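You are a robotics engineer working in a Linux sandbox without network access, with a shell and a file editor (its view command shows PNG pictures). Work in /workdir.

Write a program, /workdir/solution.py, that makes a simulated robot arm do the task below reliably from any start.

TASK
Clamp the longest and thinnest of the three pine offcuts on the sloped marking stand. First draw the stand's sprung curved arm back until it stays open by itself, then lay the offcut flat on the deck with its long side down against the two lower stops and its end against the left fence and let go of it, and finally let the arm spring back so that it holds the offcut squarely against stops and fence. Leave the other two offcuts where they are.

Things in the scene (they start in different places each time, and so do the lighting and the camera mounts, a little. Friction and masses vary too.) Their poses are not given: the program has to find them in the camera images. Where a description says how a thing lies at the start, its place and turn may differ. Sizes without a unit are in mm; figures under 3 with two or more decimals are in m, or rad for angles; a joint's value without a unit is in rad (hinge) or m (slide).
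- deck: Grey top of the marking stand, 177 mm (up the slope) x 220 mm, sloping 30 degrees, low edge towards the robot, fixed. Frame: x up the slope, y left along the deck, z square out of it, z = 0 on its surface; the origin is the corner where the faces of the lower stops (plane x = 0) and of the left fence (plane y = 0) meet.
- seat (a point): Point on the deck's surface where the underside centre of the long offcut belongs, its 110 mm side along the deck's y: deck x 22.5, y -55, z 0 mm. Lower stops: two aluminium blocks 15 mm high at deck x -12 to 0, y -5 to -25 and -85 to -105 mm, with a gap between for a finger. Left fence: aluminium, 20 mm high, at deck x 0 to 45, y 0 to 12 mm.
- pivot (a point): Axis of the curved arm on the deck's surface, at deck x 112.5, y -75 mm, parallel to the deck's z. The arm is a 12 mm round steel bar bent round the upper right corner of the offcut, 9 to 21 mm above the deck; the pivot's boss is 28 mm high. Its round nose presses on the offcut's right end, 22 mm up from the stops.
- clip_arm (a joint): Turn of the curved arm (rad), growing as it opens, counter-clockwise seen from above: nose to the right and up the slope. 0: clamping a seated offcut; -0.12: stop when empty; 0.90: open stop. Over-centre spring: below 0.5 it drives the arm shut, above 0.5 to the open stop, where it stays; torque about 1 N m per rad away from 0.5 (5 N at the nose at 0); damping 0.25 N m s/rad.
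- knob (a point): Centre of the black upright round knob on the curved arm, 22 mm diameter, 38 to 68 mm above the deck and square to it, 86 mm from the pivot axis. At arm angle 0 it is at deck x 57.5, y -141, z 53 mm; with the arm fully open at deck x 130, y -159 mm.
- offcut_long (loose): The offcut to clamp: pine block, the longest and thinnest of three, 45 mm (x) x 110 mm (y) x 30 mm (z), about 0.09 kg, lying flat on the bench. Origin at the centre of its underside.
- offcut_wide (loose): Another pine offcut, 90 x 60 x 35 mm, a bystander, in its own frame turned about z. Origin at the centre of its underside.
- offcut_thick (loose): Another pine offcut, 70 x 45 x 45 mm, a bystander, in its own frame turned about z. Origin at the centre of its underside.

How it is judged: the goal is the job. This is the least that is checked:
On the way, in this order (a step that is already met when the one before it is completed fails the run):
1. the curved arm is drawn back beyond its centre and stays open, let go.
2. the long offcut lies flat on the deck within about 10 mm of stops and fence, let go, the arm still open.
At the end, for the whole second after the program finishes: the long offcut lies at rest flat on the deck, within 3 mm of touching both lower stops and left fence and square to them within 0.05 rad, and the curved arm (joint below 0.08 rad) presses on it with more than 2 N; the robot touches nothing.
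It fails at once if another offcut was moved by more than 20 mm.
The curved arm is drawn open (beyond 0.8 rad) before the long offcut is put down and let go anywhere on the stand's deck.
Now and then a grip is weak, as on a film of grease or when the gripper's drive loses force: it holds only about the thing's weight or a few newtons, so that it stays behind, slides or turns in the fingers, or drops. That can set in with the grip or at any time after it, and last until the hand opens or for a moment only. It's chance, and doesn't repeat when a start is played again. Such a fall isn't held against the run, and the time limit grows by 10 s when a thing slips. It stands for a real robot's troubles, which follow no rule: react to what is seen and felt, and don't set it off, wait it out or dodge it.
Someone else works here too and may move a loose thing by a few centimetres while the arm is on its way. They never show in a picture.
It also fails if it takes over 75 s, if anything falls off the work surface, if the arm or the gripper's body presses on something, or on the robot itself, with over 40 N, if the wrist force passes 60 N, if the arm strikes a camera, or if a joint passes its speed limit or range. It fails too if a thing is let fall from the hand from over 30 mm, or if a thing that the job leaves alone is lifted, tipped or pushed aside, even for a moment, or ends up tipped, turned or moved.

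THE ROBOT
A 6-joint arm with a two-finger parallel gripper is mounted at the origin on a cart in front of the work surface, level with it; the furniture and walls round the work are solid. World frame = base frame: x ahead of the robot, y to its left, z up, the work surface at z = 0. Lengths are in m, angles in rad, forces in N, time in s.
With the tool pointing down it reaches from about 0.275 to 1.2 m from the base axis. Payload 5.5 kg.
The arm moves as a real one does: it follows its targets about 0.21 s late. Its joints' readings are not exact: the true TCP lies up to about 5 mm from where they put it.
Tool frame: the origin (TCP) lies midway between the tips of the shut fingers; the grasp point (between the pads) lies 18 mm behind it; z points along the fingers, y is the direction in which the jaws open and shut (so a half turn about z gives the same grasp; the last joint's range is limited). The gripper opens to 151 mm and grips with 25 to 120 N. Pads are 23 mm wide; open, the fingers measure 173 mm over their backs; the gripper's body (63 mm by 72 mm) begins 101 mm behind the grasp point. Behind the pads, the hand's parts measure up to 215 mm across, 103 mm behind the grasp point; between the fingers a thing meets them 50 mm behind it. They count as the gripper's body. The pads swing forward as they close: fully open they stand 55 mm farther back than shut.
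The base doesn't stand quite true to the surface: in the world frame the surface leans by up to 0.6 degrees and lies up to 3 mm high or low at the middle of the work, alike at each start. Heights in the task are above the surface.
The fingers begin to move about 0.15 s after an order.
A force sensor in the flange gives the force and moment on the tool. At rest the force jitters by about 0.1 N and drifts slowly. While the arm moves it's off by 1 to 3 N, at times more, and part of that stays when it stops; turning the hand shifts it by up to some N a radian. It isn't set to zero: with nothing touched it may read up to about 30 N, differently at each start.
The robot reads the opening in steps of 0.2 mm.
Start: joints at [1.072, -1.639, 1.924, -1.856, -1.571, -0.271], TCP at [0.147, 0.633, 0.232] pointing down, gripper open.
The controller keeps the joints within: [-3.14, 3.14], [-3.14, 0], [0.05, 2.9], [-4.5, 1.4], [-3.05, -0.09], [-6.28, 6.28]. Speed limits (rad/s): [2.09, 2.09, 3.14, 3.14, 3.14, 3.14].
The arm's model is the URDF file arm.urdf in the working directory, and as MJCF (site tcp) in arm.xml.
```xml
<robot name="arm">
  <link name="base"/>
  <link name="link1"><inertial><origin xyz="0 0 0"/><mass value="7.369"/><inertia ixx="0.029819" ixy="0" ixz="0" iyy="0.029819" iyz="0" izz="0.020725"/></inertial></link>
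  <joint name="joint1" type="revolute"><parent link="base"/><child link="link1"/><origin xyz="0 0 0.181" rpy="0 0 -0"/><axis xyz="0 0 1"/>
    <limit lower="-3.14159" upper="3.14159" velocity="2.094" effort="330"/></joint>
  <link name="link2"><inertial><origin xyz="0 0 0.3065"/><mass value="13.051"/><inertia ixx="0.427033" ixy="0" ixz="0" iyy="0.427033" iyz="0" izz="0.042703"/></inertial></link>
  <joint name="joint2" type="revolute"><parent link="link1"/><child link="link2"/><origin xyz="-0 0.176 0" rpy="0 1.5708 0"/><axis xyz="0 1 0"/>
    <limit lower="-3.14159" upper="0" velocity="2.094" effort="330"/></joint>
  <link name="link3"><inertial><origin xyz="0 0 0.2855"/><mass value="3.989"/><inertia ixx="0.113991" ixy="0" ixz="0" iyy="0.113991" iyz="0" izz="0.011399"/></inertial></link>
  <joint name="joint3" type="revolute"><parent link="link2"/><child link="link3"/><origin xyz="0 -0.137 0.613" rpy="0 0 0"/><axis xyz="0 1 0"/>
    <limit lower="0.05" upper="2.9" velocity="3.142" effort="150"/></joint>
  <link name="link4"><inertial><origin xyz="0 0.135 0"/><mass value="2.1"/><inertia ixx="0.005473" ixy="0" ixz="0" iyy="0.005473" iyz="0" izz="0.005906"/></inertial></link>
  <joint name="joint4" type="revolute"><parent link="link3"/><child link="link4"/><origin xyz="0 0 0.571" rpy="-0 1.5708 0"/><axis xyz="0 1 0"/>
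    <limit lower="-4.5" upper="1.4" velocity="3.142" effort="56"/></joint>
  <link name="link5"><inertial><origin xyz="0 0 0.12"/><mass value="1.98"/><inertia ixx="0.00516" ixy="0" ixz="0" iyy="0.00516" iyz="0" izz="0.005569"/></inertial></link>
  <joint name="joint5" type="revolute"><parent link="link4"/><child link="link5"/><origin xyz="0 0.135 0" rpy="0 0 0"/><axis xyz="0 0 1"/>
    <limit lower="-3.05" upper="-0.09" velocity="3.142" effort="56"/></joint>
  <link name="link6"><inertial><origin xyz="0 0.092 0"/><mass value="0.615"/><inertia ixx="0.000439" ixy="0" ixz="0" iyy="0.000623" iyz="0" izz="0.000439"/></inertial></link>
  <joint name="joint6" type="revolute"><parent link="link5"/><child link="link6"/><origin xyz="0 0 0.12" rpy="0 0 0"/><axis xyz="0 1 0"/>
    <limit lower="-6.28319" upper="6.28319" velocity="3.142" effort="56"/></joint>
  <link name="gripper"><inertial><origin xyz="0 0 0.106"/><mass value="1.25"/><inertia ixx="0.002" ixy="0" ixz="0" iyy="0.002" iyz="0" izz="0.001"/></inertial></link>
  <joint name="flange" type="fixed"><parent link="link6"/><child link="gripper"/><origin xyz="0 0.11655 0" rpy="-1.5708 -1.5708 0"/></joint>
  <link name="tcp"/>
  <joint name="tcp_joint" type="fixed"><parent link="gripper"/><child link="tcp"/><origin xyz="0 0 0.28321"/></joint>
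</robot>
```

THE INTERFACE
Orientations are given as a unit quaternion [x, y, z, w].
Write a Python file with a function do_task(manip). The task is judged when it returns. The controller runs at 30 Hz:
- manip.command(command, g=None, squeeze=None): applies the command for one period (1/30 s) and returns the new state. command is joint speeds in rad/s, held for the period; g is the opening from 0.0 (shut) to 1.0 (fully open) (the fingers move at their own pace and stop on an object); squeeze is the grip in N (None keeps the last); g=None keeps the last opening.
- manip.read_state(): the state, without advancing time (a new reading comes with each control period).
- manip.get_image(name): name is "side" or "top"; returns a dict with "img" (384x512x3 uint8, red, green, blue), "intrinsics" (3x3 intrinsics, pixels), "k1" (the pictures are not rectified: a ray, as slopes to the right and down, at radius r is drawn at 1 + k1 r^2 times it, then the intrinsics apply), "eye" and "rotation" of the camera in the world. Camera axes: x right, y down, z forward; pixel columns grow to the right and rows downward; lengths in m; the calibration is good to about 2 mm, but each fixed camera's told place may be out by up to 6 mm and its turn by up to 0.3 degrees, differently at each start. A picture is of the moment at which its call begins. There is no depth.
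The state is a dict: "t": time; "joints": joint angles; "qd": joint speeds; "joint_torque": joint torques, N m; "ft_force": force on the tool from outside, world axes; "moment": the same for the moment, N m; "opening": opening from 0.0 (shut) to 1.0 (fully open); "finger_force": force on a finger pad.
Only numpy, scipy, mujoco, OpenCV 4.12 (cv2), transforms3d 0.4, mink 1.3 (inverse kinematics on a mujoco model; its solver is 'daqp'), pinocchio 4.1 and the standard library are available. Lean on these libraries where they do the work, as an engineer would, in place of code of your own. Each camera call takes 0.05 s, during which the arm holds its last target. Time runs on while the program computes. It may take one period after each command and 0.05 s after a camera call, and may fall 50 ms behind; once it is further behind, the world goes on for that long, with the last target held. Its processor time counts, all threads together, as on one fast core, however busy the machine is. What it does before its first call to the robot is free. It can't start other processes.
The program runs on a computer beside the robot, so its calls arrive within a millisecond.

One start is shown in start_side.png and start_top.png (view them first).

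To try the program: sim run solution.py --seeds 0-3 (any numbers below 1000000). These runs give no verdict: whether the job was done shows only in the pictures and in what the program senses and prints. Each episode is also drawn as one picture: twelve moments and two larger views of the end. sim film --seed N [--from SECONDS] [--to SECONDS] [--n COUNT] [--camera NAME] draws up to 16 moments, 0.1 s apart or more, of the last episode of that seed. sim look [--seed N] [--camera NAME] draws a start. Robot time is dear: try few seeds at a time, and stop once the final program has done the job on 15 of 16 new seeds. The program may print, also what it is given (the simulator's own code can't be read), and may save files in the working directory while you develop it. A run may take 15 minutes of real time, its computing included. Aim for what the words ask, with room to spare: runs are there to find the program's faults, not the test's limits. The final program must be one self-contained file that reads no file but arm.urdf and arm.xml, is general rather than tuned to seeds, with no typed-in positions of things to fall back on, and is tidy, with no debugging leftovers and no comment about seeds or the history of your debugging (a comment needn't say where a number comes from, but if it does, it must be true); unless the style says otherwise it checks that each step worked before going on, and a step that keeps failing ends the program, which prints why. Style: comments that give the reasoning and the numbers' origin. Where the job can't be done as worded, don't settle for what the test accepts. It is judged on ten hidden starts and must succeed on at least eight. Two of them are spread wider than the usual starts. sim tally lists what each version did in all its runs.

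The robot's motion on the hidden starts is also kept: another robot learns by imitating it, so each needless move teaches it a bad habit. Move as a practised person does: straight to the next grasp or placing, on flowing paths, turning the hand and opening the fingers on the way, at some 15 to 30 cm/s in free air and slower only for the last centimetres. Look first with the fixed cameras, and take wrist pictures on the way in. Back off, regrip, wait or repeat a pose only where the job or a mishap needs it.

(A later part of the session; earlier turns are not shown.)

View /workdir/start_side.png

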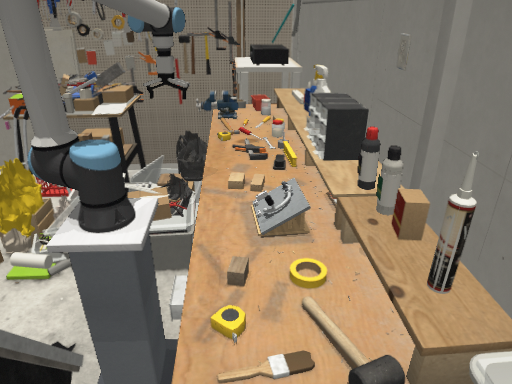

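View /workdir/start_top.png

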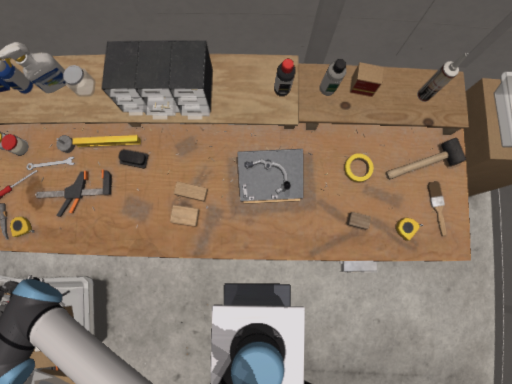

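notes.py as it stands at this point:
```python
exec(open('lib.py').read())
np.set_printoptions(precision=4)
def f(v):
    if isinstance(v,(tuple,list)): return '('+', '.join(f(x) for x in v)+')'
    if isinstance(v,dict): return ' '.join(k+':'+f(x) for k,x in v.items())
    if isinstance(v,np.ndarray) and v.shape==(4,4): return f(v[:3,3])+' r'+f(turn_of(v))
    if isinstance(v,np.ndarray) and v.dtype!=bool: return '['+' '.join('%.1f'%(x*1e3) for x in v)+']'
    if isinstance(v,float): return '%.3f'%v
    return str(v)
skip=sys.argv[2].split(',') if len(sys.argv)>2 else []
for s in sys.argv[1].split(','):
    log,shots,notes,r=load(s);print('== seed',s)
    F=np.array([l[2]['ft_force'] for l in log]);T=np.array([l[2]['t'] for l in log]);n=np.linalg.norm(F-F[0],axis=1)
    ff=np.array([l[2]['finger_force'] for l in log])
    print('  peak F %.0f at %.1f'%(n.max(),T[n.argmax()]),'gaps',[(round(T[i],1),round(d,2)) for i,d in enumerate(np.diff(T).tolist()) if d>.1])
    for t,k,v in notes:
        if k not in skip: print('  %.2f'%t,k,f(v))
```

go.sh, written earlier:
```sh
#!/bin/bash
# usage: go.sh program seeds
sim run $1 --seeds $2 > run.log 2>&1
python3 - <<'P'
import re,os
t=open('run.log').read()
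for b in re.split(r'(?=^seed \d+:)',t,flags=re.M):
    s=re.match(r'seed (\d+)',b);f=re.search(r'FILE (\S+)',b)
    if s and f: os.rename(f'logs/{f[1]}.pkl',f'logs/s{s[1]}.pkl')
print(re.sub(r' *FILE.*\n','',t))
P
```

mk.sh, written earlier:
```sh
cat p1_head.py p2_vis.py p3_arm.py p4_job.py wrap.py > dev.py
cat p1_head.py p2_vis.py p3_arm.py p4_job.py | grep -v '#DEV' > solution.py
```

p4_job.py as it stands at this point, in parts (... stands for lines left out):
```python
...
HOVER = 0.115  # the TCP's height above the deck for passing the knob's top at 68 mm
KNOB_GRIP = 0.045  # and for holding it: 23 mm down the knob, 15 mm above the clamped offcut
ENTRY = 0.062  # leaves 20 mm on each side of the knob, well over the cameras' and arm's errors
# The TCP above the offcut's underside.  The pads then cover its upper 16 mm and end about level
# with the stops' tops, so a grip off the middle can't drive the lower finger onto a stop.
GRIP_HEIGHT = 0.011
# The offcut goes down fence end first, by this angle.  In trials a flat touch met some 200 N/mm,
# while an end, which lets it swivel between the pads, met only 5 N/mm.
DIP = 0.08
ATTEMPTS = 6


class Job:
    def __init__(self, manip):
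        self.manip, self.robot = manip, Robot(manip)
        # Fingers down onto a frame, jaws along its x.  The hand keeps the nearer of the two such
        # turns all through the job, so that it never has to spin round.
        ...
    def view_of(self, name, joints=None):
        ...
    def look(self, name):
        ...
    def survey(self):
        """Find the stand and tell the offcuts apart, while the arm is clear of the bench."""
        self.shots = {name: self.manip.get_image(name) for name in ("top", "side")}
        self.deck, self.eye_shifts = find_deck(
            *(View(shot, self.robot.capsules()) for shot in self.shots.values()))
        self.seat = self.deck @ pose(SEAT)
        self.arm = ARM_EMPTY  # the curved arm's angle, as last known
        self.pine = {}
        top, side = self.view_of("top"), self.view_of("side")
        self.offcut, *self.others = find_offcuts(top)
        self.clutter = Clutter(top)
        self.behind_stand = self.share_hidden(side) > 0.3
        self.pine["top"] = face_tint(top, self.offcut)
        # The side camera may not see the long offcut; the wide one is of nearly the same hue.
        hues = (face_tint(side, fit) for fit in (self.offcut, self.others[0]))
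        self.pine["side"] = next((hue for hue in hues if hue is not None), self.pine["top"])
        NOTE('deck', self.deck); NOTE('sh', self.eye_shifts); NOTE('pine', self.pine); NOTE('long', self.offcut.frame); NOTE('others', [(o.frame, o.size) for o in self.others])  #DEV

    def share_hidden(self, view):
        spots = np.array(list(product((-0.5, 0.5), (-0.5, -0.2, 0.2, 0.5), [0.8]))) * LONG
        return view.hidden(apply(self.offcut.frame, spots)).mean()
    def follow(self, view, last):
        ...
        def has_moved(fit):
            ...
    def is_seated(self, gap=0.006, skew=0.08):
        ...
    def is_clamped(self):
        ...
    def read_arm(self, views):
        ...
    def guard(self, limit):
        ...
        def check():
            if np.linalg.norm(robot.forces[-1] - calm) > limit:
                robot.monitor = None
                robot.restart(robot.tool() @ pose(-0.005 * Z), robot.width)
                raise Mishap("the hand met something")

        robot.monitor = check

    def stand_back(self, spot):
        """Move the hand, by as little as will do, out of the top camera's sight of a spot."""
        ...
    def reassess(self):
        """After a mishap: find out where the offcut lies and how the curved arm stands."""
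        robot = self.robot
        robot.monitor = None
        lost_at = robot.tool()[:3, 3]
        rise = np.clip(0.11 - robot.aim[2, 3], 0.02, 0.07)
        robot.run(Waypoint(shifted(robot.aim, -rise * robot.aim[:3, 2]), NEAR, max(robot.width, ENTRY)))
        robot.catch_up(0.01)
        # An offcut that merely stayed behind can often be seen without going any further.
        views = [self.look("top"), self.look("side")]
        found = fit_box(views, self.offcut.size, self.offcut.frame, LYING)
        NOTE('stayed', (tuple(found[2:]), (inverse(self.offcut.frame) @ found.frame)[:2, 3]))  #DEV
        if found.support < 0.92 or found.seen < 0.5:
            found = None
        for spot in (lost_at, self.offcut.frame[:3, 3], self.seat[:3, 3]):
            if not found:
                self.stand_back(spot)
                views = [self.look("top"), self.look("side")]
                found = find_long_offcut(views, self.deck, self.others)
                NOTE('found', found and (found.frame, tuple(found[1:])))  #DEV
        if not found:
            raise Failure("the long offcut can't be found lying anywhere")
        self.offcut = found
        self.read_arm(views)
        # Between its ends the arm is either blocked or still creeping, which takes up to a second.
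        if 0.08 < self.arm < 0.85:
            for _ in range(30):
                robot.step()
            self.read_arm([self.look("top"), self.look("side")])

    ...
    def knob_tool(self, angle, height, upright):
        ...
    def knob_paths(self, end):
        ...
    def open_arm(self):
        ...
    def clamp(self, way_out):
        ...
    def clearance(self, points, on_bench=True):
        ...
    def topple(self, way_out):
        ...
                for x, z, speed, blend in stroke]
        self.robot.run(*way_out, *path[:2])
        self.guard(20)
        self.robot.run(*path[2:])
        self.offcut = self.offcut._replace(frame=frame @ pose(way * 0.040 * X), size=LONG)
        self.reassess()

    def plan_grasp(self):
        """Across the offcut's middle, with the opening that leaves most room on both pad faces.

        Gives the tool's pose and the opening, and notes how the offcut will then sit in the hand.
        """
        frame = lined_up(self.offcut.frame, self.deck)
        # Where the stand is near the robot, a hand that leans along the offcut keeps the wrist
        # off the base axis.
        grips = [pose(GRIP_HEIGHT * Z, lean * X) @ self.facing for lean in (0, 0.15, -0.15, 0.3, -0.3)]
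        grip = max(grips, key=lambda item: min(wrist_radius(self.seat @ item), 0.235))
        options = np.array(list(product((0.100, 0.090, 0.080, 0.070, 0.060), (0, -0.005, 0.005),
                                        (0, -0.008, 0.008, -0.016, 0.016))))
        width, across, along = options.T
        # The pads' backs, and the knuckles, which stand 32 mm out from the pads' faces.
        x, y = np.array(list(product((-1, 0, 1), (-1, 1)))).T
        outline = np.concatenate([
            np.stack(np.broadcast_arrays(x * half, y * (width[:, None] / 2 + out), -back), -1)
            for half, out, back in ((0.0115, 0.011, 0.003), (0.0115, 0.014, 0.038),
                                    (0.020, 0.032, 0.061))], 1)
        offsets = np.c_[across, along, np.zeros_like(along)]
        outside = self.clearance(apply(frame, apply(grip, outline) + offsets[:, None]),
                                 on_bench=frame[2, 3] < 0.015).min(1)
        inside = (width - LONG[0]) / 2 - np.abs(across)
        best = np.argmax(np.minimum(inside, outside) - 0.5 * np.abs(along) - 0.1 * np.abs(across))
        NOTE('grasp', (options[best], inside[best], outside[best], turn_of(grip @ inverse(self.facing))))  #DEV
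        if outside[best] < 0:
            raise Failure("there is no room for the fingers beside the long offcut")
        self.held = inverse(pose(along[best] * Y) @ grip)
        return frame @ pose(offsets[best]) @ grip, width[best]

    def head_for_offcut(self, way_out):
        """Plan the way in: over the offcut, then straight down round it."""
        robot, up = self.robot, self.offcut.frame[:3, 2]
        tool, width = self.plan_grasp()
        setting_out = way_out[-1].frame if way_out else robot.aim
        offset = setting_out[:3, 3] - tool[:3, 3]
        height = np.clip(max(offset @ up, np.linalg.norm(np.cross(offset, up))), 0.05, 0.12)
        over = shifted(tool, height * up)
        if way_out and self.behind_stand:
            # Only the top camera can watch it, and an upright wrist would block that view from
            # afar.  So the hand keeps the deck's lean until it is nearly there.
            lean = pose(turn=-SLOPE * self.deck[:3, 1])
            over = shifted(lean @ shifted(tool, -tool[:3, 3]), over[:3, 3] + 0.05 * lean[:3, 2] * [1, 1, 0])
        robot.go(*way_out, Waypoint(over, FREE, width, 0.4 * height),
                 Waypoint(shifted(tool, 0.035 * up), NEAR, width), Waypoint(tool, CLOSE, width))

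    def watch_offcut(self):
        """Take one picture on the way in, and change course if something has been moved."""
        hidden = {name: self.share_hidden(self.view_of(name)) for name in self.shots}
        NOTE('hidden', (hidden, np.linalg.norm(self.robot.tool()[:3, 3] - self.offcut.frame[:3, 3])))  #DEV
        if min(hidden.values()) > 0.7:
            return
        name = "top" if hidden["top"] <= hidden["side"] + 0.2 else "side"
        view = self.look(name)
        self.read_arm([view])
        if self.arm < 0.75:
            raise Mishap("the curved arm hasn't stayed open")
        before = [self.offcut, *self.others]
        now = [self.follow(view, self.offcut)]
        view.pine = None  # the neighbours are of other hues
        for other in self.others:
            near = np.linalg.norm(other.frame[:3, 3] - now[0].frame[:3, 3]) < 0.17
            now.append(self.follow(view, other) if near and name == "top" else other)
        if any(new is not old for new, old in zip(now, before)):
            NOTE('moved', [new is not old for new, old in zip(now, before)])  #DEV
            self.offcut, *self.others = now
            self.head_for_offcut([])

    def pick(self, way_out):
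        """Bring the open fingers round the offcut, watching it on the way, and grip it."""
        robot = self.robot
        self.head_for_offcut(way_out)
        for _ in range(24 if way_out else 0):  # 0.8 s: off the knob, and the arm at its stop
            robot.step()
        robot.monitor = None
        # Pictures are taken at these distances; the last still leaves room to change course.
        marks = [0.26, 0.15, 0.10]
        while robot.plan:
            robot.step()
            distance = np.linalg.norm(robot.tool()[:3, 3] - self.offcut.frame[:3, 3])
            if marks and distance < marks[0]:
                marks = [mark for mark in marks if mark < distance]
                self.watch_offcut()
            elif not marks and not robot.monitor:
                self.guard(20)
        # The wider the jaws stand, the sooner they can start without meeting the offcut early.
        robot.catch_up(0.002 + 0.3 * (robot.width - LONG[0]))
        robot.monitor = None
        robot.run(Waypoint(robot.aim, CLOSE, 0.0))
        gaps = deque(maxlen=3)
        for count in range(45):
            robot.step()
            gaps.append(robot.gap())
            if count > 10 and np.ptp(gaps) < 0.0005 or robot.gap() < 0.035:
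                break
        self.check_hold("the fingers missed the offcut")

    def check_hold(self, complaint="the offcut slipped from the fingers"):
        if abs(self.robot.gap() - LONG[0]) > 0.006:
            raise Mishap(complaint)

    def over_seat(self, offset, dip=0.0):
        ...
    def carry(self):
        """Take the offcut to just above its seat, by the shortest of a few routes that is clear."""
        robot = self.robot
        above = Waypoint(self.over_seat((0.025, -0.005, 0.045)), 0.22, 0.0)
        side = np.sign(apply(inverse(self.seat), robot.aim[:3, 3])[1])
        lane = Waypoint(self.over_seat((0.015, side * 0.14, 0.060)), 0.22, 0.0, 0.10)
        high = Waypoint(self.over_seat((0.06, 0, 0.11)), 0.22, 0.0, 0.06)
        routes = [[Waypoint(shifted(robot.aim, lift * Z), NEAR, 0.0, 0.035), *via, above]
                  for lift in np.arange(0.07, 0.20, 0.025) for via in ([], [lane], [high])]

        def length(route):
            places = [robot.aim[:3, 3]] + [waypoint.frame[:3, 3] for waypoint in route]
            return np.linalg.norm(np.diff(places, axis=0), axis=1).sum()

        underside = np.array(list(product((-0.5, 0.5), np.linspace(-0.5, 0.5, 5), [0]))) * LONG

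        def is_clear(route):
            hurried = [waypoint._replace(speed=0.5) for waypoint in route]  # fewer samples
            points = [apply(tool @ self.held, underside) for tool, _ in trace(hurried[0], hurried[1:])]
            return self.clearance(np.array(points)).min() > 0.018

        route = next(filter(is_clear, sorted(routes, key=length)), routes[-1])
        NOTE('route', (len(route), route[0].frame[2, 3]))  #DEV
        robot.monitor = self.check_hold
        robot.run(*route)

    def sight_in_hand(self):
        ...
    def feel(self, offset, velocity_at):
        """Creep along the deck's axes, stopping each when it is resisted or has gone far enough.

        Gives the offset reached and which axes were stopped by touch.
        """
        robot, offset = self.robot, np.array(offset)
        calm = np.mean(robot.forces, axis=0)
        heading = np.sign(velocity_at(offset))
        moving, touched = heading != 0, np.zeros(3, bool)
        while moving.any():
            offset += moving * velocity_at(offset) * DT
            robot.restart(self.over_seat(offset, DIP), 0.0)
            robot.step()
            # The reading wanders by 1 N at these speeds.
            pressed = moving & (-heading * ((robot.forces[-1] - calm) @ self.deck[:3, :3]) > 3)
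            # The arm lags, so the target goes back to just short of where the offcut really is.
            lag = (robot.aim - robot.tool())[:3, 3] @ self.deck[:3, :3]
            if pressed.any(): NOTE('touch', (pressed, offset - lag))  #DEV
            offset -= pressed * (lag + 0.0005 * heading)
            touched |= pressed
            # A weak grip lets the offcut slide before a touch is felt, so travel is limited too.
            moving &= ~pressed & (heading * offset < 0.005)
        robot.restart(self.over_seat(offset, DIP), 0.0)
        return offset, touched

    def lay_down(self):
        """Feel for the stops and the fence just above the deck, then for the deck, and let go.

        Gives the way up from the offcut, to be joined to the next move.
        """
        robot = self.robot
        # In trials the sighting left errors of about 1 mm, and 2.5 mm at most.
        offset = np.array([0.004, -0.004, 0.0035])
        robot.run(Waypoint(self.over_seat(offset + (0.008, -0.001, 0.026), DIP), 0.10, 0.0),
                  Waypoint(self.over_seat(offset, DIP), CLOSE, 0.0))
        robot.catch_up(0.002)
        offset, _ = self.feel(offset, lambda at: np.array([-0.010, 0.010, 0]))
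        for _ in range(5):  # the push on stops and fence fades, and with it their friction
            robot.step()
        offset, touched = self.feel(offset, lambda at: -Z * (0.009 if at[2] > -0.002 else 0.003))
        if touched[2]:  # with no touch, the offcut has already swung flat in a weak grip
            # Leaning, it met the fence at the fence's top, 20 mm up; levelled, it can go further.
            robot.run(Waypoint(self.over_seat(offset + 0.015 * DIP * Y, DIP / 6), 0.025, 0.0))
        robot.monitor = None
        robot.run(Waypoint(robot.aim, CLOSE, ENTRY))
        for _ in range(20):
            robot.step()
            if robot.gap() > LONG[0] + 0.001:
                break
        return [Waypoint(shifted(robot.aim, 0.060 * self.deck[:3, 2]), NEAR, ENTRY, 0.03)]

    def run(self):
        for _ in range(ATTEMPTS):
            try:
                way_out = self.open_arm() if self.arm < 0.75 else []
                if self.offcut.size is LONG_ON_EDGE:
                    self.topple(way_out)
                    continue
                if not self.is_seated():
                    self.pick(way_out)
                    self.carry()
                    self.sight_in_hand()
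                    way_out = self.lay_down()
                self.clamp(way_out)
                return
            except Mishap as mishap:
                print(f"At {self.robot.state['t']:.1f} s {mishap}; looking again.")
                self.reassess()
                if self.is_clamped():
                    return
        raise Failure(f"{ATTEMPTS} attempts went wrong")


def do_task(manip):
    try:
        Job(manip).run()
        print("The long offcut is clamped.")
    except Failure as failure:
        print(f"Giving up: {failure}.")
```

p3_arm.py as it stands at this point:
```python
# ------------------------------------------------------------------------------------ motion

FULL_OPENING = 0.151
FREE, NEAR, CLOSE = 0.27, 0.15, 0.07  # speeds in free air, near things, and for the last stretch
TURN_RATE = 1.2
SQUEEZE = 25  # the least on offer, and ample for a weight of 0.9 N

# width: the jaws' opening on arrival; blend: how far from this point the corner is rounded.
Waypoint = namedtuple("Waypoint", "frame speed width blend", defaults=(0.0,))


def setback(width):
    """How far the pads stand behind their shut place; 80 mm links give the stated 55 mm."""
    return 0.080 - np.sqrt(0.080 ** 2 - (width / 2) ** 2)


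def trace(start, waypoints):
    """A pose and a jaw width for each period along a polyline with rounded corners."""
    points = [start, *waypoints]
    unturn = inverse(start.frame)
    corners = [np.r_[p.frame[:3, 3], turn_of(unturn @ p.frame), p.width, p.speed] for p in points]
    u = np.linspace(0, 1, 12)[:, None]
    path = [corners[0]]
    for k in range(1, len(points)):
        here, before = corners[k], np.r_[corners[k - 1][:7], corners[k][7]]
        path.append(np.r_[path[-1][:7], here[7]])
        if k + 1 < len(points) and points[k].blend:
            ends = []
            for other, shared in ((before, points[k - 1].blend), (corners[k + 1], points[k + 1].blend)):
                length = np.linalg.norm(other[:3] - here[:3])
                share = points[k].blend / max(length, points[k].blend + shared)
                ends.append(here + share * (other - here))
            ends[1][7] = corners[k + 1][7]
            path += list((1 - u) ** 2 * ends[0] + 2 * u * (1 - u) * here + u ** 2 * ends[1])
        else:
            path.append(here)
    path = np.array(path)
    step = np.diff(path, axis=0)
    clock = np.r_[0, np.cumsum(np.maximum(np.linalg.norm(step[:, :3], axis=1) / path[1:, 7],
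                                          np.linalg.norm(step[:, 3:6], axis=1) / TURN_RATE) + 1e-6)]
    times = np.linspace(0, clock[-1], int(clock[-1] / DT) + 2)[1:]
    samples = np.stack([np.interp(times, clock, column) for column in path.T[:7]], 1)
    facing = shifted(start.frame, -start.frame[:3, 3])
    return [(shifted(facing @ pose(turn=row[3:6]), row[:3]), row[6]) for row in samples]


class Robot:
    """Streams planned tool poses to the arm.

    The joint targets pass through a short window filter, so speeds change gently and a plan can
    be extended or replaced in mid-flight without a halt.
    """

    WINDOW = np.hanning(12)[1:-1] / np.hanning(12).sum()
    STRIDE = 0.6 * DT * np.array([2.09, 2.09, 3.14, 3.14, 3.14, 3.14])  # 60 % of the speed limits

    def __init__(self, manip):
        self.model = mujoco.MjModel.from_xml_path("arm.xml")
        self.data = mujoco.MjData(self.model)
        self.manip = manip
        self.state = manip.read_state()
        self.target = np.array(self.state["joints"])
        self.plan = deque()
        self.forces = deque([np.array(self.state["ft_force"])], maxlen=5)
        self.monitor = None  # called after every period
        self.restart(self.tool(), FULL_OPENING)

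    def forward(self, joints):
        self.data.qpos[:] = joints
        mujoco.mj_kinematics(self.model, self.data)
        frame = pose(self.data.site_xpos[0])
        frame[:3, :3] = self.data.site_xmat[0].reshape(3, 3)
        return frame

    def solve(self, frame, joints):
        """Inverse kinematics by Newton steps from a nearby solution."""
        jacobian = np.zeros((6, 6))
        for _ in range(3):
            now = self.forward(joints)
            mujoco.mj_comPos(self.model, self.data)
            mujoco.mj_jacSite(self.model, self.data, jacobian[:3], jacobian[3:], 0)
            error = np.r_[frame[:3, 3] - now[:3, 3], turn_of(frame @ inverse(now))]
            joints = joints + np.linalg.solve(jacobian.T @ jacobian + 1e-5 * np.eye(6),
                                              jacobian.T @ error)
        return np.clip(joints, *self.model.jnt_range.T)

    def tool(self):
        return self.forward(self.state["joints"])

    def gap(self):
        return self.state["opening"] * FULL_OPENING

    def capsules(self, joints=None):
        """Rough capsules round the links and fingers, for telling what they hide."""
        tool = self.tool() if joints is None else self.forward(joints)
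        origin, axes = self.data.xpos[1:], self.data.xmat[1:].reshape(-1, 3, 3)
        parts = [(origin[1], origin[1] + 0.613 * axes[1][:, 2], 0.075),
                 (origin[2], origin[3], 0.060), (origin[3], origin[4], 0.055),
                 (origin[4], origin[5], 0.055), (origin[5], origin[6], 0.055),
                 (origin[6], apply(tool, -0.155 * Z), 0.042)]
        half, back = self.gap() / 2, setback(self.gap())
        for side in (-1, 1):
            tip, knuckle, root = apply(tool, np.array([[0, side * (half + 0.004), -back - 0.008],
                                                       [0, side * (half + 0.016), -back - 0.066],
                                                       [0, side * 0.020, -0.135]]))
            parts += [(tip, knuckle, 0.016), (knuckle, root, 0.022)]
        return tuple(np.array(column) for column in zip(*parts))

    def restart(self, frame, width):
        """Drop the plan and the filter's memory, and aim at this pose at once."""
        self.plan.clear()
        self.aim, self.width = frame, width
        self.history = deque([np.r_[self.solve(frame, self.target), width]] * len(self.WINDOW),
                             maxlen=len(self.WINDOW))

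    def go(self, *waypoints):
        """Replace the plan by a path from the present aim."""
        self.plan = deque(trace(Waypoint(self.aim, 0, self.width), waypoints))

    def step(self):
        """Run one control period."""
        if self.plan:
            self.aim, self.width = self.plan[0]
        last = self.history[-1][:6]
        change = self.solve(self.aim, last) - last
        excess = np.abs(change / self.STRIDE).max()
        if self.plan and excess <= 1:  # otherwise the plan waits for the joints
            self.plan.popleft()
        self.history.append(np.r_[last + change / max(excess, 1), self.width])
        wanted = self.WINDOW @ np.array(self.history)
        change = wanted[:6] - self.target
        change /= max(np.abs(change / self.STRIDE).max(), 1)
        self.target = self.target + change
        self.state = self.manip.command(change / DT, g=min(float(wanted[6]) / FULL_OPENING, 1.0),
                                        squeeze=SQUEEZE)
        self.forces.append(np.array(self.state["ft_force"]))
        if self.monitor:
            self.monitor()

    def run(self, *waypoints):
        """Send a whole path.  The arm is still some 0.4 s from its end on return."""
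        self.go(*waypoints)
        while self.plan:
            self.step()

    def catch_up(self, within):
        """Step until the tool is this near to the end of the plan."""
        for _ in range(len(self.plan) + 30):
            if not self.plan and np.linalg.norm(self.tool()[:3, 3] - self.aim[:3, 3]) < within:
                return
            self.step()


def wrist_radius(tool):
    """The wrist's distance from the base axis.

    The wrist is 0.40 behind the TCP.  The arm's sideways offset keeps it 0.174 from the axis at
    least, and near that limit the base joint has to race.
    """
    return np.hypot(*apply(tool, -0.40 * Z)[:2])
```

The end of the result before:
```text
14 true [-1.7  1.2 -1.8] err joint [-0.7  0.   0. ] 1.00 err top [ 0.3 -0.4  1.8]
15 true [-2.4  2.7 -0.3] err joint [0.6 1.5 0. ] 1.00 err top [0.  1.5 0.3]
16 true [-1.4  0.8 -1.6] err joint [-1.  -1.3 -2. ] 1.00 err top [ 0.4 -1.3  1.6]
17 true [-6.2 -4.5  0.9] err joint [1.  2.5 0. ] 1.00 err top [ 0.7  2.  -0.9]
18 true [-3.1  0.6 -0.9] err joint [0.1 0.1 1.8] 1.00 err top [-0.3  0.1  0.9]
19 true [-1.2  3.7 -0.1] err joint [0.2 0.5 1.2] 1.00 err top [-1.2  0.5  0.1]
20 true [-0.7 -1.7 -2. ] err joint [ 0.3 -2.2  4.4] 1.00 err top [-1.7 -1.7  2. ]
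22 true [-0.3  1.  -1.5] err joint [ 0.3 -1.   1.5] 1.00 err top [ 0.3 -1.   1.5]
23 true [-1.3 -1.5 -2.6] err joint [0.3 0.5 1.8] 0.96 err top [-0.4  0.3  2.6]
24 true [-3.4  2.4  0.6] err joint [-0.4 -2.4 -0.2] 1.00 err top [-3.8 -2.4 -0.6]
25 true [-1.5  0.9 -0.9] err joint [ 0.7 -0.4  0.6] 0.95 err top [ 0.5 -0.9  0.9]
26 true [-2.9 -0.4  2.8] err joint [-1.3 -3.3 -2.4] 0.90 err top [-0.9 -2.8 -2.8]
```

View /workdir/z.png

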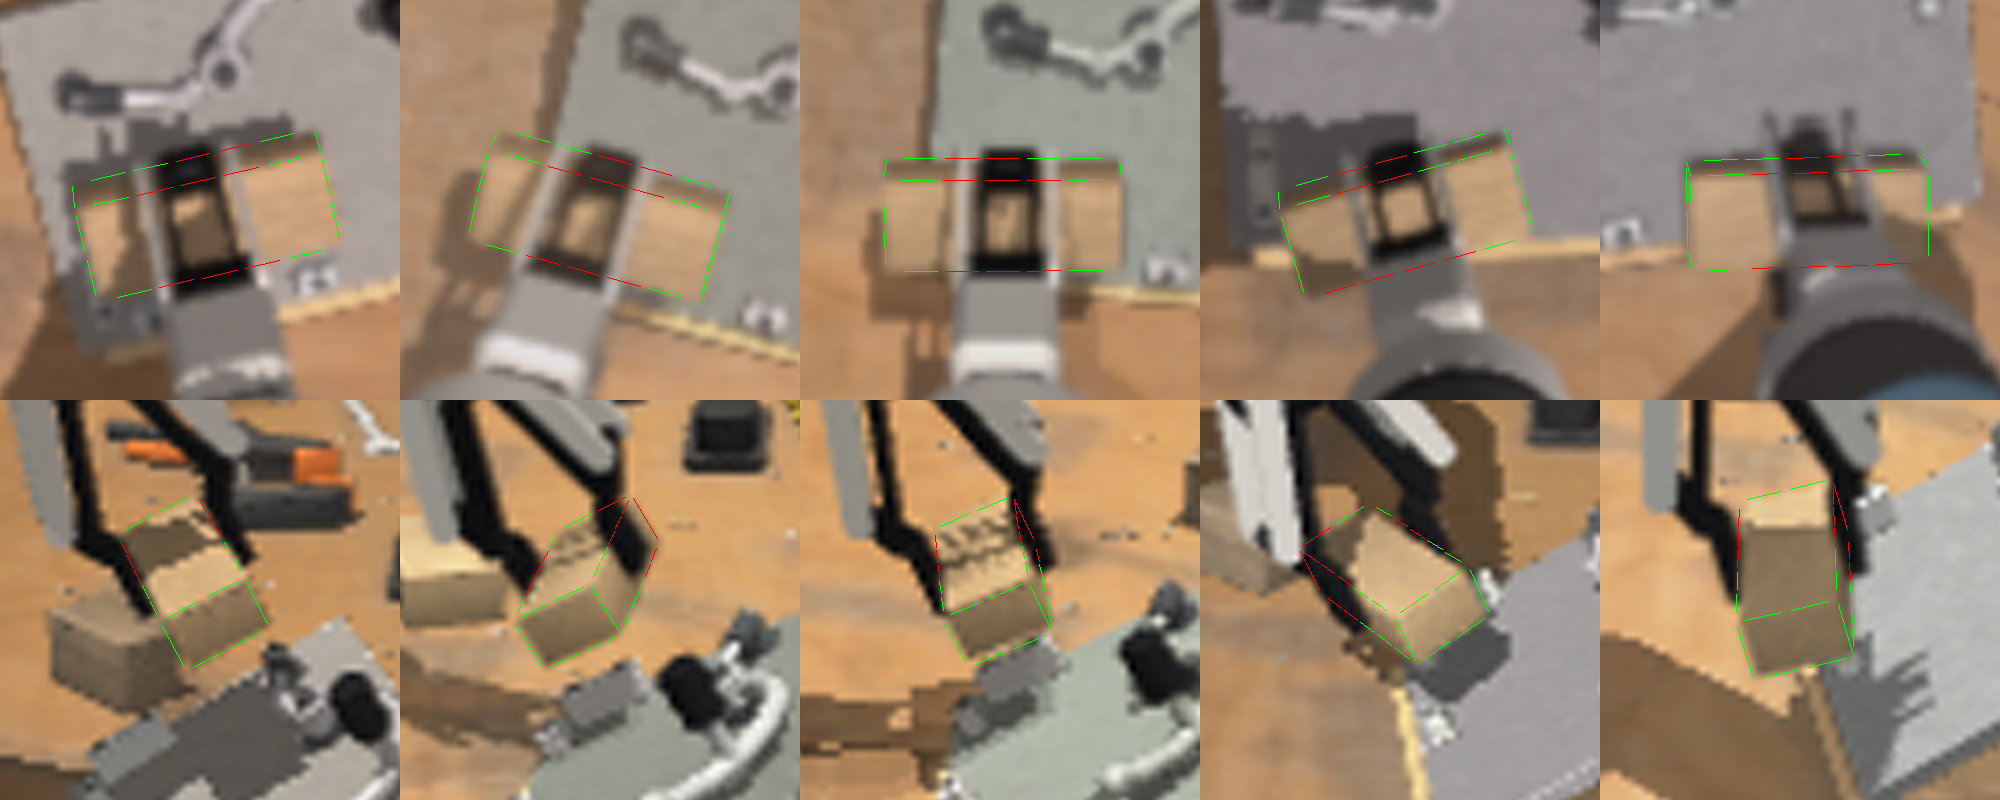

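```bash
cd /workdir; python3 - <<'E'
def rep(s,a,b):
    assert s.count(a)==1,a
    return s.replace(a,b)
s=open('p4_job.py').read()
s=rep(s,'''        self.check_hold("the fingers missed the offcut")

    def check_hold(self, complaint="the offcut slipped from the fingers"):
        if abs(self.robot.gap() - LONG[0]) > 0.006:
            raise Mishap(complaint)
''','''        if not self.holding():
            raise Mishap("the fingers didn't get the offcut")

    def holding(self):
        # On the 45 mm offcut the jaws read 44 to 45 mm, as the pads give.
        return self.robot.width == 0 and self.robot.state["finger_force"] > 0.5 \\
            and 0.0425 < self.robot.gap() < 0.050

    def check_hold(self):
        if not self.holding():
            robot = self.robot
            if robot.aim[2, 3] < robot.tool()[2, 3]:  # or the hand would come down on the offcut
                robot.restart(robot.tool(), 0.0)
            raise Mishap("the offcut slipped in the fingers")
''')
s=rep(s,'''        robot.monitor = None
        lost_at = robot.tool()[:3, 3]
''','''        robot.monitor = None
        robot.plan.clear()
        lost_at = robot.tool()[:3, 3]
        for _ in range(5):
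            robot.step()
        if self.holding():  # the fingers have caught it again, and must not be opened
            return
''')
s=rep(s,'''        robot.run(Waypoint(shifted(robot.aim, -rise * robot.aim[:3, 2]), NEAR, max(robot.width, ENTRY)))
''','''        robot.run(Waypoint(robot.aim @ pose(-rise * Z), NEAR, max(robot.width, ENTRY)))
''')
s=rep(s,'''        routes = [[Waypoint(shifted(robot.aim, lift * Z), NEAR, 0.0, 0.035), *via, above]
                  for lift in np.arange(0.07, 0.20, 0.025) for via in ([], [lane], [high])]
''','''        least = max(0.08 - robot.aim[2, 3], 0.02)  # takes it well over the other offcuts
        routes = [[Waypoint(shifted(robot.aim, lift * Z), NEAR, 0.0, 0.035), *via, above]
                  for lift in least + 0.025 * np.arange(6) for via in ([], [lane], [high])]
''')
s=rep(s,'''        # In trials the sighting left errors of about 1 mm, and 2.5 mm at most.
        offset = np.array([0.004, -0.004, 0.0035])
''','''        # In trials the sighting left errors of 1 to 2 mm, and some 3 mm at worst.
        offset = np.array([0.0045, -0.0055, 0.0035])
''')
s=rep(s,"np.array([-0.010, 0.010, 0])","np.array([-0.011, 0.011, 0])")
s=rep(s,'''        offset, touched = self.feel(offset, lambda at: -Z * (0.009 if at[2] > -0.002 else 0.003))
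        if touched[2]:  # with no touch, the offcut has already swung flat in a weak grip
            # Leaning, it met the fence at the fence's top, 20 mm up; levelled, it can go further.
            robot.run(Waypoint(self.over_seat(offset + 0.015 * DIP * Y, DIP / 6), 0.025, 0.0))
''','''        offset = self.feel(offset, lambda at: -Z * (0.009 if at[2] > -0.003 else 0.004))
        # Leaning, it met the fence at the fence's top, 20 mm up; levelled, it can go further.
        offset[1] += 0.015 * DIP
        # After a late touch it may have swung flat in a weak grip, and must not be pressed down.
        offset[2] = max(offset[2], -0.0005)
        robot.run(Waypoint(self.over_seat(offset, DIP / 6), 0.025, 0.0))
''')
s=rep(s,"offset, _ = self.feel(","offset = self.feel(")
s=rep(s,'''has gone far enough.

        Gives the offset reached and which axes were stopped by touch.
        """''','''has gone far enough."""''')
s=rep(s,"moving, touched = heading != 0, np.zeros(3, bool)","moving = heading != 0")
s=rep(s,"            touched |= pressed\n","")
s=rep(s,"return offset, touched","return offset")
s=rep(s,"(heading * offset < 0.005)","(heading * offset < (0.005, 0.005, 0.004))")
# side bias
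s=rep(s,'''        self.pine["side"] = next((hue for hue in hues if hue is not None), self.pine["top"])
''','''        self.pine["side"] = next((hue for hue in hues if hue is not None), self.pine["top"])
        # Away from the stand the cameras disagree by some mm, which must not pass for a move.
        aside = fit_box([self.view_of("side")], LONG, self.offcut.frame, LYING)
        trusted = aside.seen > 0.4 and aside.support > 0.85
        self.side_bias = trusted * (aside.frame - self.offcut.frame)[:3, 3]
''')
s=rep(s,'''        before = [self.offcut, *self.others]
''','''        if name == "side":
            view.eye = view.eye - self.side_bias
        before = [self.offcut, *self.others]
''')
# pull clear
s=rep(s,'''    def plan_grasp(self):
        """Across the offcut's middle, with the opening that leaves most room on both pad faces.

        Gives the tool's pose and the opening, and notes how the offcut will then sit in the hand.
        """''','''    def pull_clear(self, way_out):
        """Take an offcut that lies hard against something by its ends, and draw it into the open."""
        robot, frame = self.robot, self.offcut.frame
        tool = lined_up(frame @ pose(turn=np.pi / 2 * Z), self.deck) @ self.facing
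        tool = shifted(tool, (GRIP_HEIGHT - setback(LONG[1])) * frame[:3, 2])
        on_bench = frame[2, 3] < 0.015
        if self.clearance(apply(tool, finger_outline(0.130, setback(LONG[1]))), on_bench).min() < 0.002:
            raise Failure("there is no room for the fingers round the long offcut")
        flanks = np.array(list(product((-0.04, 0.04), (-0.03, 0.03), [0.015])))
        pull = max((frame[:3, :3] @ (sign * 0.035 * X + 0.003 * Z) for sign in (1, -1)),
                   key=lambda way: self.clearance(apply(frame, flanks) + way, on_bench).min())
        robot.run(*way_out, Waypoint(tool @ pose(-0.11 * Z), FREE, 0.135, 0.03), Waypoint(tool, CLOSE, 0.130))
        robot.catch_up(0.002)
        for target, width in ((tool, 0.0), (shifted(tool, pull), 0.0), (shifted(tool, pull), 0.130)):
            robot.run(Waypoint(target, CLOSE, width))
            for _ in range(14):  # the fingers and the arm both take over 0.4 s to follow
                robot.step()
        self.offcut = self.offcut._replace(frame=shifted(frame, pull - 0.003 * frame[:3, 2]))
        self.reassess()

    def plan_grasp(self):
        """Across the offcut's middle, with the opening that leaves most room on both pad faces."""''')
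a=s.index("        # The pads' backs, and the knuckles");b=s.index("        offsets = np.c_")
s=s[:a]+"        outline = np.array([finger_outline(item, setback(LONG[0])) for item in width])\n"+s[b:]
s=rep(s,'''        if outside[best] < 0:
            raise Failure("there is no room for the fingers beside the long offcut")
        self.held = inverse(pose(along[best] * Y) @ grip)
        return frame @ pose(offsets[best]) @ grip, width[best]
''','''        return Grasp(frame @ pose(offsets[best]) @ grip, width[best],
                     inverse(pose(along[best] * Y) @ grip), min(inside[best], outside[best]))
''')
s=rep(s,'''        tool, width = self.plan_grasp()
''','''        tool, width, self.held, room = self.plan_grasp()
        if room < LEAST_ROOM:
            raise Mishap("the offcut has been pushed too near something")
''')
s=rep(s,'''ATTEMPTS = 6
''','''LEAST_ROOM = 0.005  # beside each finger; about the error in finding a thing on the bench
ATTEMPTS = 7

# held: the offcut's pose in the tool's frame; room: the least gap on either face of a finger.
Grasp = namedtuple("Grasp", "tool width held room")
''')
a=s.index("    def run(self)");b=s.index("def do_task")
s=s[:a]+'''    def attempt(self):
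        """Do what is left of the job, as things stand now.  Says whether it is finished."""
        way_out = self.open_arm() if self.arm < 0.75 else []
        if self.holding() or not self.is_seated():
            if not self.holding():
                if self.offcut.size is LONG_ON_EDGE:
                    self.topple(way_out)
                    return False
                if self.plan_grasp().room < LEAST_ROOM:
                    self.pull_clear(way_out)
                    return False
                self.pick(way_out)
            self.carry()
            self.sight_in_hand()
            way_out = self.lay_down()
        self.clamp(way_out)
        return True

    def run(self):
        for _ in range(ATTEMPTS):
            try:
                if self.attempt():
                    return
            except Mishap as mishap:
                print(f"At {self.robot.state['t']:.1f} s {mishap}.")
                self.reassess()
                if self.is_clamped():
                    return
        raise Failure(f"{ATTEMPTS} attempts went wrong")


'''+s[b:]
open('p4_job.py','w').write(s)
s=open('p3_arm.py').read()
s=rep(s,'''def trace(''','''def finger_outline(width, back):
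    """Points on the fingers' backs in the tool's frame, with the tips this far behind the TCP.

    The pads are 11 mm thick, and the knuckles above them stand 32 mm out from the pads' faces.
    """
    return np.array([(x * half, y * (width / 2 + out), -back - up)
                     for half, out, up in ((0.0115, 0.011, 0), (0.0115, 0.014, 0.035),
                                           (0.020, 0.032, 0.058))
                     for x in (-1, 0, 1) for y in (-1, 1)])


def trace(''')
open('p3_arm.py','w').write(s)
E
sh mk.sh; (cat dev.py drop.py; echo "SALT=0;LO=.6;HI=2.6;DUR=.2;GG=.32") > devd.py; ./go.sh devd.py 21,27 | grep -v drawn; (cat dev.py drop.py; echo "SALT=1;LO=2.0;HI=2.8;DUR=.2;GG=.32") > devd.py; ./go.sh devd.py 28-32; python3 notes.py 21,27,28,29,30,31,32 pine,sh,others,long,follow,angle,hidden,touch,route,deck,search | cut -c1-130
```

```text
seed 21: ran (24.17 s, 0.45 s of it while the program computed)
  peaks (forces smoothed over 0.04 s; joint_speed as a share of its limit): {'wrist_N': 39.28, 'joint_speed': 0.36}
  printed:
    drop at 10.8
    At 11.0 s the offcut slipped in the fingers.
    The long offcut is clamped.
seed 27: ran (20.1 s, 0.27 s of it while the program computed)
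  peaks (forces smoothed over 0.04 s; joint_speed as a share of its limit): {'wrist_N': 14.53, 'joint_speed': 0.41}; upsets: ['offcut_long was moved 32 mm at 2.3 s']
  printed:
    drop at 10.4
    At 10.6 s the offcut slipped in the fingers.
    At 14.2 s the offcut doesn't lie in the corner.
    At 15.3 s the offcut doesn't lie in the corner.
    The long offcut is clamped.
2 run

seed 28: ran (23.99 s, 0.54 s of it while the program computed)
  peaks (forces smoothed over 0.04 s; joint_speed as a share of its limit): {'wrist_N': 40.07, 'joint_speed': 0.44}
  printed:
    drop at 10.7
    At 10.9 s the offcut slipped in the fingers.
    The long offcut is clamped.
seed 29: ran (23.48 s, 0.27 s of it while the program computed)
  peaks (forces smoothed over 0.04 s; joint_speed as a share of its limit): {'wrist_N': 46.53, 'joint_speed': 0.42}
  printed:
    drop at 9.9
    At 10.0 s the offcut slipped in the fingers.
    The long offcut is clamped.
seed 30: ran (38.61 s, 1.56 s of it while the program computed)
  peaks (forces smoothed over 0.04 s; joint_speed as a share of its limit): {'wrist_N': 15.21, 'joint_speed': 0.58}
  printed:
    drop at 11.9
    At 12.1 s the offcut slipped in the fingers.
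    Giving up: the long offcut can't be found lying anywhere.
seed 31: ran (24.21 s, 0.29 s of it while the program computed)
  peaks (forces smoothed over 0.04 s; joint_speed as a share of its limit): {'wrist_N': 30.39, 'joint_speed': 0.45}; upsets: ['offcut_long was moved 18 mm at 6.3 s']
  printed:
    drop at 10.5
    At 10.7 s the offcut slipped in the fingers.
    The long offcut is clamped.
seed 32: ran (24.19 s, 0.71 s of it while the program computed)
  peaks (forces smoothed over 0.04 s; joint_speed as a share of its limit): {'wrist_N': 38.76, 'joint_speed': 0.45}
  printed:
    drop at 10.3
    At 10.4 s the offcut slipped in the fingers.
    The long offcut is clamped.
seed 28 drawn, picture: /workdir/pics/film_63_28.png
seed 29 drawn, picture: /workdir/pics/film_63_29.png
seed 30 drawn, picture: /workdir/pics/film_63_30.png
seed 31 drawn, picture: /workdir/pics/film_63_31.png
seed 32 drawn, picture: /workdir/pics/film_63_32.png
5 run

== seed 21
  peak F 40 at 15.4 gaps [(np.float64(11.6), 0.13), (np.float64(12.9), 0.26)]
  5.09 seated ((1.000, 1.179, 1.000), [-90.0 -375.0 4.3], [-53.3 521.8 -199.1])
  5.09 grasp ([100.0 0.0 0.0], 0.028, 0.082, [0.0 0.0 -0.0])
  5.09 grasp ([100.0 0.0 0.0], 0.028, 0.082, [0.0 0.0 -0.0])
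  10.79 inhand ((1.000, 1.503, 0.625), [0.0 1.2 -0.0], [0.0 -0.0 -0.0], [573.0 -53.2 89.0] r[-58.9 -454.2 -269.2])
  11.64 stayed ((0.000, 0.136, 1.000), [-11.1 2.4])
  12.94 found ([593.0 -14.7 41.3] r[-69.5 -520.1 -224.7], ([45.0 110.0 30.0], 0.969, 1.606, 1.000))
  12.94 seated ((0.969, 1.606, 1.000), [0.0 -10.1 0.0], [-0.0 -0.0 17.9])
  12.94 grasp ([90.0 0.0 0.0], 0.022, 0.019, [0.0 0.0 -0.0])
  12.94 grasp ([90.0 0.0 0.0], 0.022, 0.019, [0.0 0.0 -0.0])
  15.87 inhand ((1.000, 1.663, 0.625), [-1.4 -0.0 -1.8], [0.0 0.0 0.0], [593.3 -14.5 63.5] r[-69.2 -519.8 -225.8])
  20.45 seated ((1.000, 1.773, 0.750), [-0.3 0.0 -0.0], [0.0 0.0 7.7])
  22.77 seated ((1.000, 1.816, 1.000), [-0.8 -0.8 -0.0], [-0.0 -0.0 -0.0])
== seed 27
  peak F 29 at 8.5 gaps [(np.float64(11.2), 0.13), (np.float64(12.6), 0.18), (np.float64(14.8), 0.13), (np.float64(15.9), 0.13)]
  5.08 seated ((1.000, 1.159, 1.000), [-77.4 163.0 -3.0], [-172.5 504.3 -643.8])
  5.08 grasp ([100.0 0.0 0.0], 0.028, 0.033, [0.0 0.0 -0.0])
  5.08 grasp ([100.0 0.0 0.0], 0.028, 0.033, [0.0 0.0 -0.0])
  6.43 moved (True, False, False)
  6.43 grasp ([100.0 0.0 0.0], 0.028, 0.047, [0.0 0.0 -0.0])
  10.08 inhand ((1.000, 1.335, 0.688), [4.5 -3.0 -1.1], [-0.0 0.0 -0.0], [610.9 37.9 85.6] r[-12.3 -404.9 -255.6])
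  11.20 stayed ((0.160, 0.186, 1.000), [1.4 3.3])
  12.63 found ([627.4 -7.4 41.4] r[-26.8 -523.1 -99.9], ([45.0 110.0 30.0], 1.000, 1.843, 1.000))
  12.63 seated ((1.000, 1.843, 1.000), [0.3 -5.8 0.0], [0.0 -0.0 0.0])
  14.15 seated ((1.000, 2.017, 0.938), [0.0 -6.0 -0.0], [0.0 -0.0 0.0])
  14.80 stayed ((0.968, 1.753, 1.000), [0.0 0.8])
  14.80 seated ((0.968, 1.753, 1.000), [0.0 -5.2 0.0], [0.0 -0.0 0.0])
  15.27 seated ((1.000, 1.988, 0.938), [0.0 -6.0 -0.0], [0.0 -0.0 0.0])
  15.92 stayed ((0.968, 1.757, 1.000), [0.0 0.8])
  15.92 seated ((0.968, 1.757, 1.000), [0.0 -5.2 0.0], [0.0 -0.0 0.0])
  16.38 seated ((1.000, 1.979, 1.000), [0.0 -5.8 0.0], [0.0 -0.0 0.0])
  18.70 seated ((1.000, 1.996, 1.000), [0.0 -0.0 0.0], [0.0 -0.0 0.0])
== seed 28
  peak F 44 at 15.3 gaps [(np.float64(11.6), 0.13), (np.float64(12.9), 0.27)]
  4.74 seated ((1.000, 1.146, 1.000), [-1.6 -364.9 -46.7], [164.1 506.2 612.3])
  4.74 grasp ([100.0 0.0 0.0], 0.028, 0.101, [0.0 0.0 -0.0])
  4.74 grasp ([100.0 0.0 0.0], 0.028, 0.101, [0.0 0.0 -0.0])
  10.24 inhand ((1.000, 1.693, 0.625), [-1.4 1.8 -1.4], [0.0 0.0 0.0], [478.5 -14.4 88.5] r[-68.2 -448.6 -188.3])
  11.56 stayed ((0.323, 0.294, 1.000), [8.5 6.6])
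  12.93 found ([487.8 30.0 41.1] r[-75.0 -519.8 -263.8], ([45.0 110.0 30.0], 0.938, 1.547, 1.000))
  12.93 seated ((0.938, 1.547, 1.000), [-0.2 -7.3 -0.0], [-0.0 -0.0 8.3])
  12.93 grasp ([90.0 0.0 0.0], 0.022, 0.020, [0.0 0.0 -0.0])
  12.93 grasp ([90.0 0.0 0.0], 0.022, 0.020, [0.0 0.0 -0.0])
  15.89 inhand ((1.000, 1.640, 0.750), [-2.0 -1.0 0.3], [-0.0 0.0 0.0], [488.1 30.1 63.0] r[-74.8 -519.5 -264.3])
  20.21 seated ((1.000, 1.799, 0.750), [-0.8 -0.8 0.0], [-0.0 0.0 -0.0])
  22.49 seated ((1.000, 1.787, 1.000), [-0.8 0.8 0.0], [-0.0 0.0 -0.0])
== seed 29
  peak F 50 at 14.8 gaps [(np.float64(10.6), 0.13), (np.float64(12.1), 0.32)]
  4.68 seated ((1.000, 1.153, 1.000), [-90.5 -289.3 4.6], [78.3 519.6 292.4])
  4.68 grasp ([100.0 0.0 0.0], 0.028, 0.105, [0.0 0.0 -0.0])
  4.68 grasp ([100.0 0.0 0.0], 0.028, 0.105, [0.0 0.0 -0.0])
  9.75 inhand ((0.947, 1.628, 0.625), [-1.4 -3.0 -0.4], [-0.0 -0.0 -0.0], [528.1 -24.1 87.8] r[-33.5 -436.9 -81.9])
  10.63 stayed ((0.033, 0.107, 1.000), [-4.2 -13.0])
  12.13 found ([545.5 16.1 40.9] r[-32.1 -523.1 -141.1], ([45.0 110.0 30.0], 1.000, 1.628, 1.000))
  12.13 seated ((1.000, 1.628, 1.000), [-0.8 -9.3 0.0], [-0.0 0.0 -10.9])
  12.13 grasp ([90.0 0.0 0.0], 0.022, 0.020, [0.0 0.0 -0.0])
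  12.13 grasp ([90.0 0.0 0.0], 0.022, 0.020, [0.0 0.0 -0.0])
  15.25 inhand ((1.000, 1.659, 0.688), [-2.4 -1.2 -2.2], [-0.0 -0.0 -0.0], [545.9 16.1 63.2] r[-32.2 -522.7 -140.5])
  19.77 seated ((1.000, 1.800, 0.875), [-0.8 -0.8 -0.0], [-0.0 0.0 0.0])
  22.08 seated ((1.000, 1.787, 1.000), [-0.8 0.0 -0.0], [-0.0 0.0 0.0])
== seed 30
  peak F 28 at 9.1 gaps [(np.float64(12.9), 0.13), (np.float64(14.3), 0.31), (np.float64(17.6), 0.13), (np.float64(19.3), 0.26), (
  5.38 seated ((1.000, 1.086, 1.000), [-17.0 297.9 -37.8], [-129.8 512.7 -484.4])
  5.38 grasp ([100.0 0.0 0.0], 0.028, 0.080, [0.0 0.0 -0.0])
  5.38 grasp ([100.0 0.0 0.0], 0.028, 0.080, [0.0 0.0 -0.0])
  11.15 inhand ((1.000, 1.356, 0.688), [-1.4 1.8 -2.9], [-0.0 0.0 -0.0], [502.7 -69.4 94.6] r[15.4 -516.7 49.0])
  12.87 stayed ((0.050, 0.157, 1.000), [9.2 -5.6])
  14.27 found ([420.0 -112.0 0.0] r[0.0 0.0 106.9], ([30.0 110.0 45.0], 1.000, 1.134, 1.000))
  14.27 seated ((1.000, 1.134, 1.000), [-98.6 4.4 9.3], [13.5 523.5 50.5])
  17.64 stayed ((0.500, 0.724, 1.000), [10.6 4.7])
  19.34 found ([386.5 -116.2 0.0] r[0.0 0.0 123.2], ([30.0 110.0 45.0], 1.000, 1.244, 1.000))
  19.34 seated ((1.000, 1.244, 1.000), [-127.7 2.1 26.1], [17.8 523.4 66.5])
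  23.07 stayed ((0.562, 1.063, 1.000), [-6.0 5.1])
  24.77 found ([352.8 -119.9 0.0] r[0.0 0.0 130.9], ([30.0 110.0 45.0], 1.000, 1.219, 1.000))
  24.77 seated ((1.000, 1.219, 1.000), [-157.1 0.2 43.0], [19.8 523.3 74.0])
  28.51 stayed ((0.625, 0.733, 1.000), [2.7 5.3])
  30.24 found None
  30.48 found None
  30.73 found ([322.0 -122.2 0.0] r[0.0 0.0 141.8], ([30.0 110.0 45.0], 1.000, 1.524, 1.000))
  30.73 seated ((1.000, 1.524, 1.000), [-183.8 -0.4 58.5], [22.7 523.3 84.6])
  34.42 stayed ((0.188, 0.302, 1.000), [0.2 12.4])
  36.46 found None
  36.67 found None
  37.02 found None
== seed 31
  peak F 32 at 15.4 gaps [(np.float64(11.3), 0.13), (np.float64(12.8), 0.2)]
  5.09 seated ((1.000, 1.180, 1.000), [-109.7 -314.8 15.7], [-68.8 520.6 -256.7])
  5.09 grasp ([100.0 0.0 0.0], 0.028, 0.025, [0.0 0.0 -0.0])
  5.09 grasp ([100.0 0.0 0.0], 0.028, 0.025, [0.0 0.0 -0.0])
  6.92 moved (True, False, False)
  6.92 grasp ([100.0 0.0 0.0], 0.028, 0.027, [0.0 0.0 -0.0])
  10.36 inhand ((1.000, 1.831, 0.562), [1.0 -1.2 -0.0], [0.0 0.0 -0.0], [599.9 -56.3 88.2] r[-6.6 -443.1 -64.6])
  11.31 stayed ((0.062, 0.114, 1.000), [-11.2 5.9])
  12.81 found ([615.3 -17.2 40.6] r[-11.1 -523.5 -3.8], ([45.0 110.0 30.0], 0.906, 1.849, 1.000))
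  12.81 seated ((0.906, 1.849, 1.000), [-1.3 -10.8 -0.0], [0.0 -0.0 19.2])
  12.81 grasp ([90.0 0.0 0.0], 0.022, 0.021, [0.0 0.0 -0.0])
  12.81 grasp ([90.0 0.0 0.0], 0.022, 0.021, [0.0 0.0 -0.0])
  15.84 inhand ((1.000, 1.889, 0.625), [-1.0 -0.0 -3.6], [0.0 0.0 0.0], [615.5 -17.0 63.3] r[-10.7 -523.2 -5.0])
  20.52 seated ((1.000, 2.016, 1.000), [-1.2 -1.2 -0.0], [0.0 -0.0 4.8])
  22.81 seated ((1.000, 1.968, 1.000), [-0.8 -1.2 -0.0], [0.0 -0.0 -0.0])
== seed 32
  peak F 42 at 15.4 gaps [(np.float64(9.7), 0.19), (np.float64(11.1), 0.13), (np.float64(12.5), 0.48)]
  4.75 seated ((1.000, 1.011, 1.000), [5.8 177.3 -51.0], [46.6 522.2 174.1])
  4.75 grasp ([100.0 0.0 0.0], 0.028, 0.063, [0.0 0.0 -0.0])
  4.75 grasp ([100.0 0.0 0.0], 0.028, 0.063, [0.0 0.0 -0.0])
  9.68 inhand ((0.913, 1.299, 0.812), [-2.4 0.0 -7.2], [0.0 0.0 0.0], [496.1 76.2 94.6] r[-26.4 -512.5 -104.7])
  11.11 stayed ((0.150, 0.261, 1.000), [5.7 -6.6])
  12.54 found ([495.1 27.8 40.7] r[-30.9 -522.9 -99.0], ([45.0 110.0 30.0], 1.000, 1.714, 1.000))
  12.54 seated ((1.000, 1.714, 1.000), [-1.0 -6.5 0.0], [-0.0 -0.0 8.3])
  12.54 grasp ([90.0 0.0 0.0], 0.022, 0.020, [0.0 0.0 -0.0])
  12.54 grasp ([90.0 0.0 0.0], 0.022, 0.020, [0.0 0.0 -0.0])
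  15.89 inhand ((1.000, 1.798, 0.750), [-1.1 -0.7 -1.2], [-0.0 -0.0 -0.0], [495.4 27.7 62.7] r[-30.7 -522.6 -99.5])
  20.51 seated ((1.000, 1.857, 0.875), [-0.8 -1.2 0.0], [-0.0 -0.0 4.8])
  22.79 seated ((1.000, 1.878, 1.000), [-0.8 -1.2 0.0], [-0.0 0.0 0.0])
```

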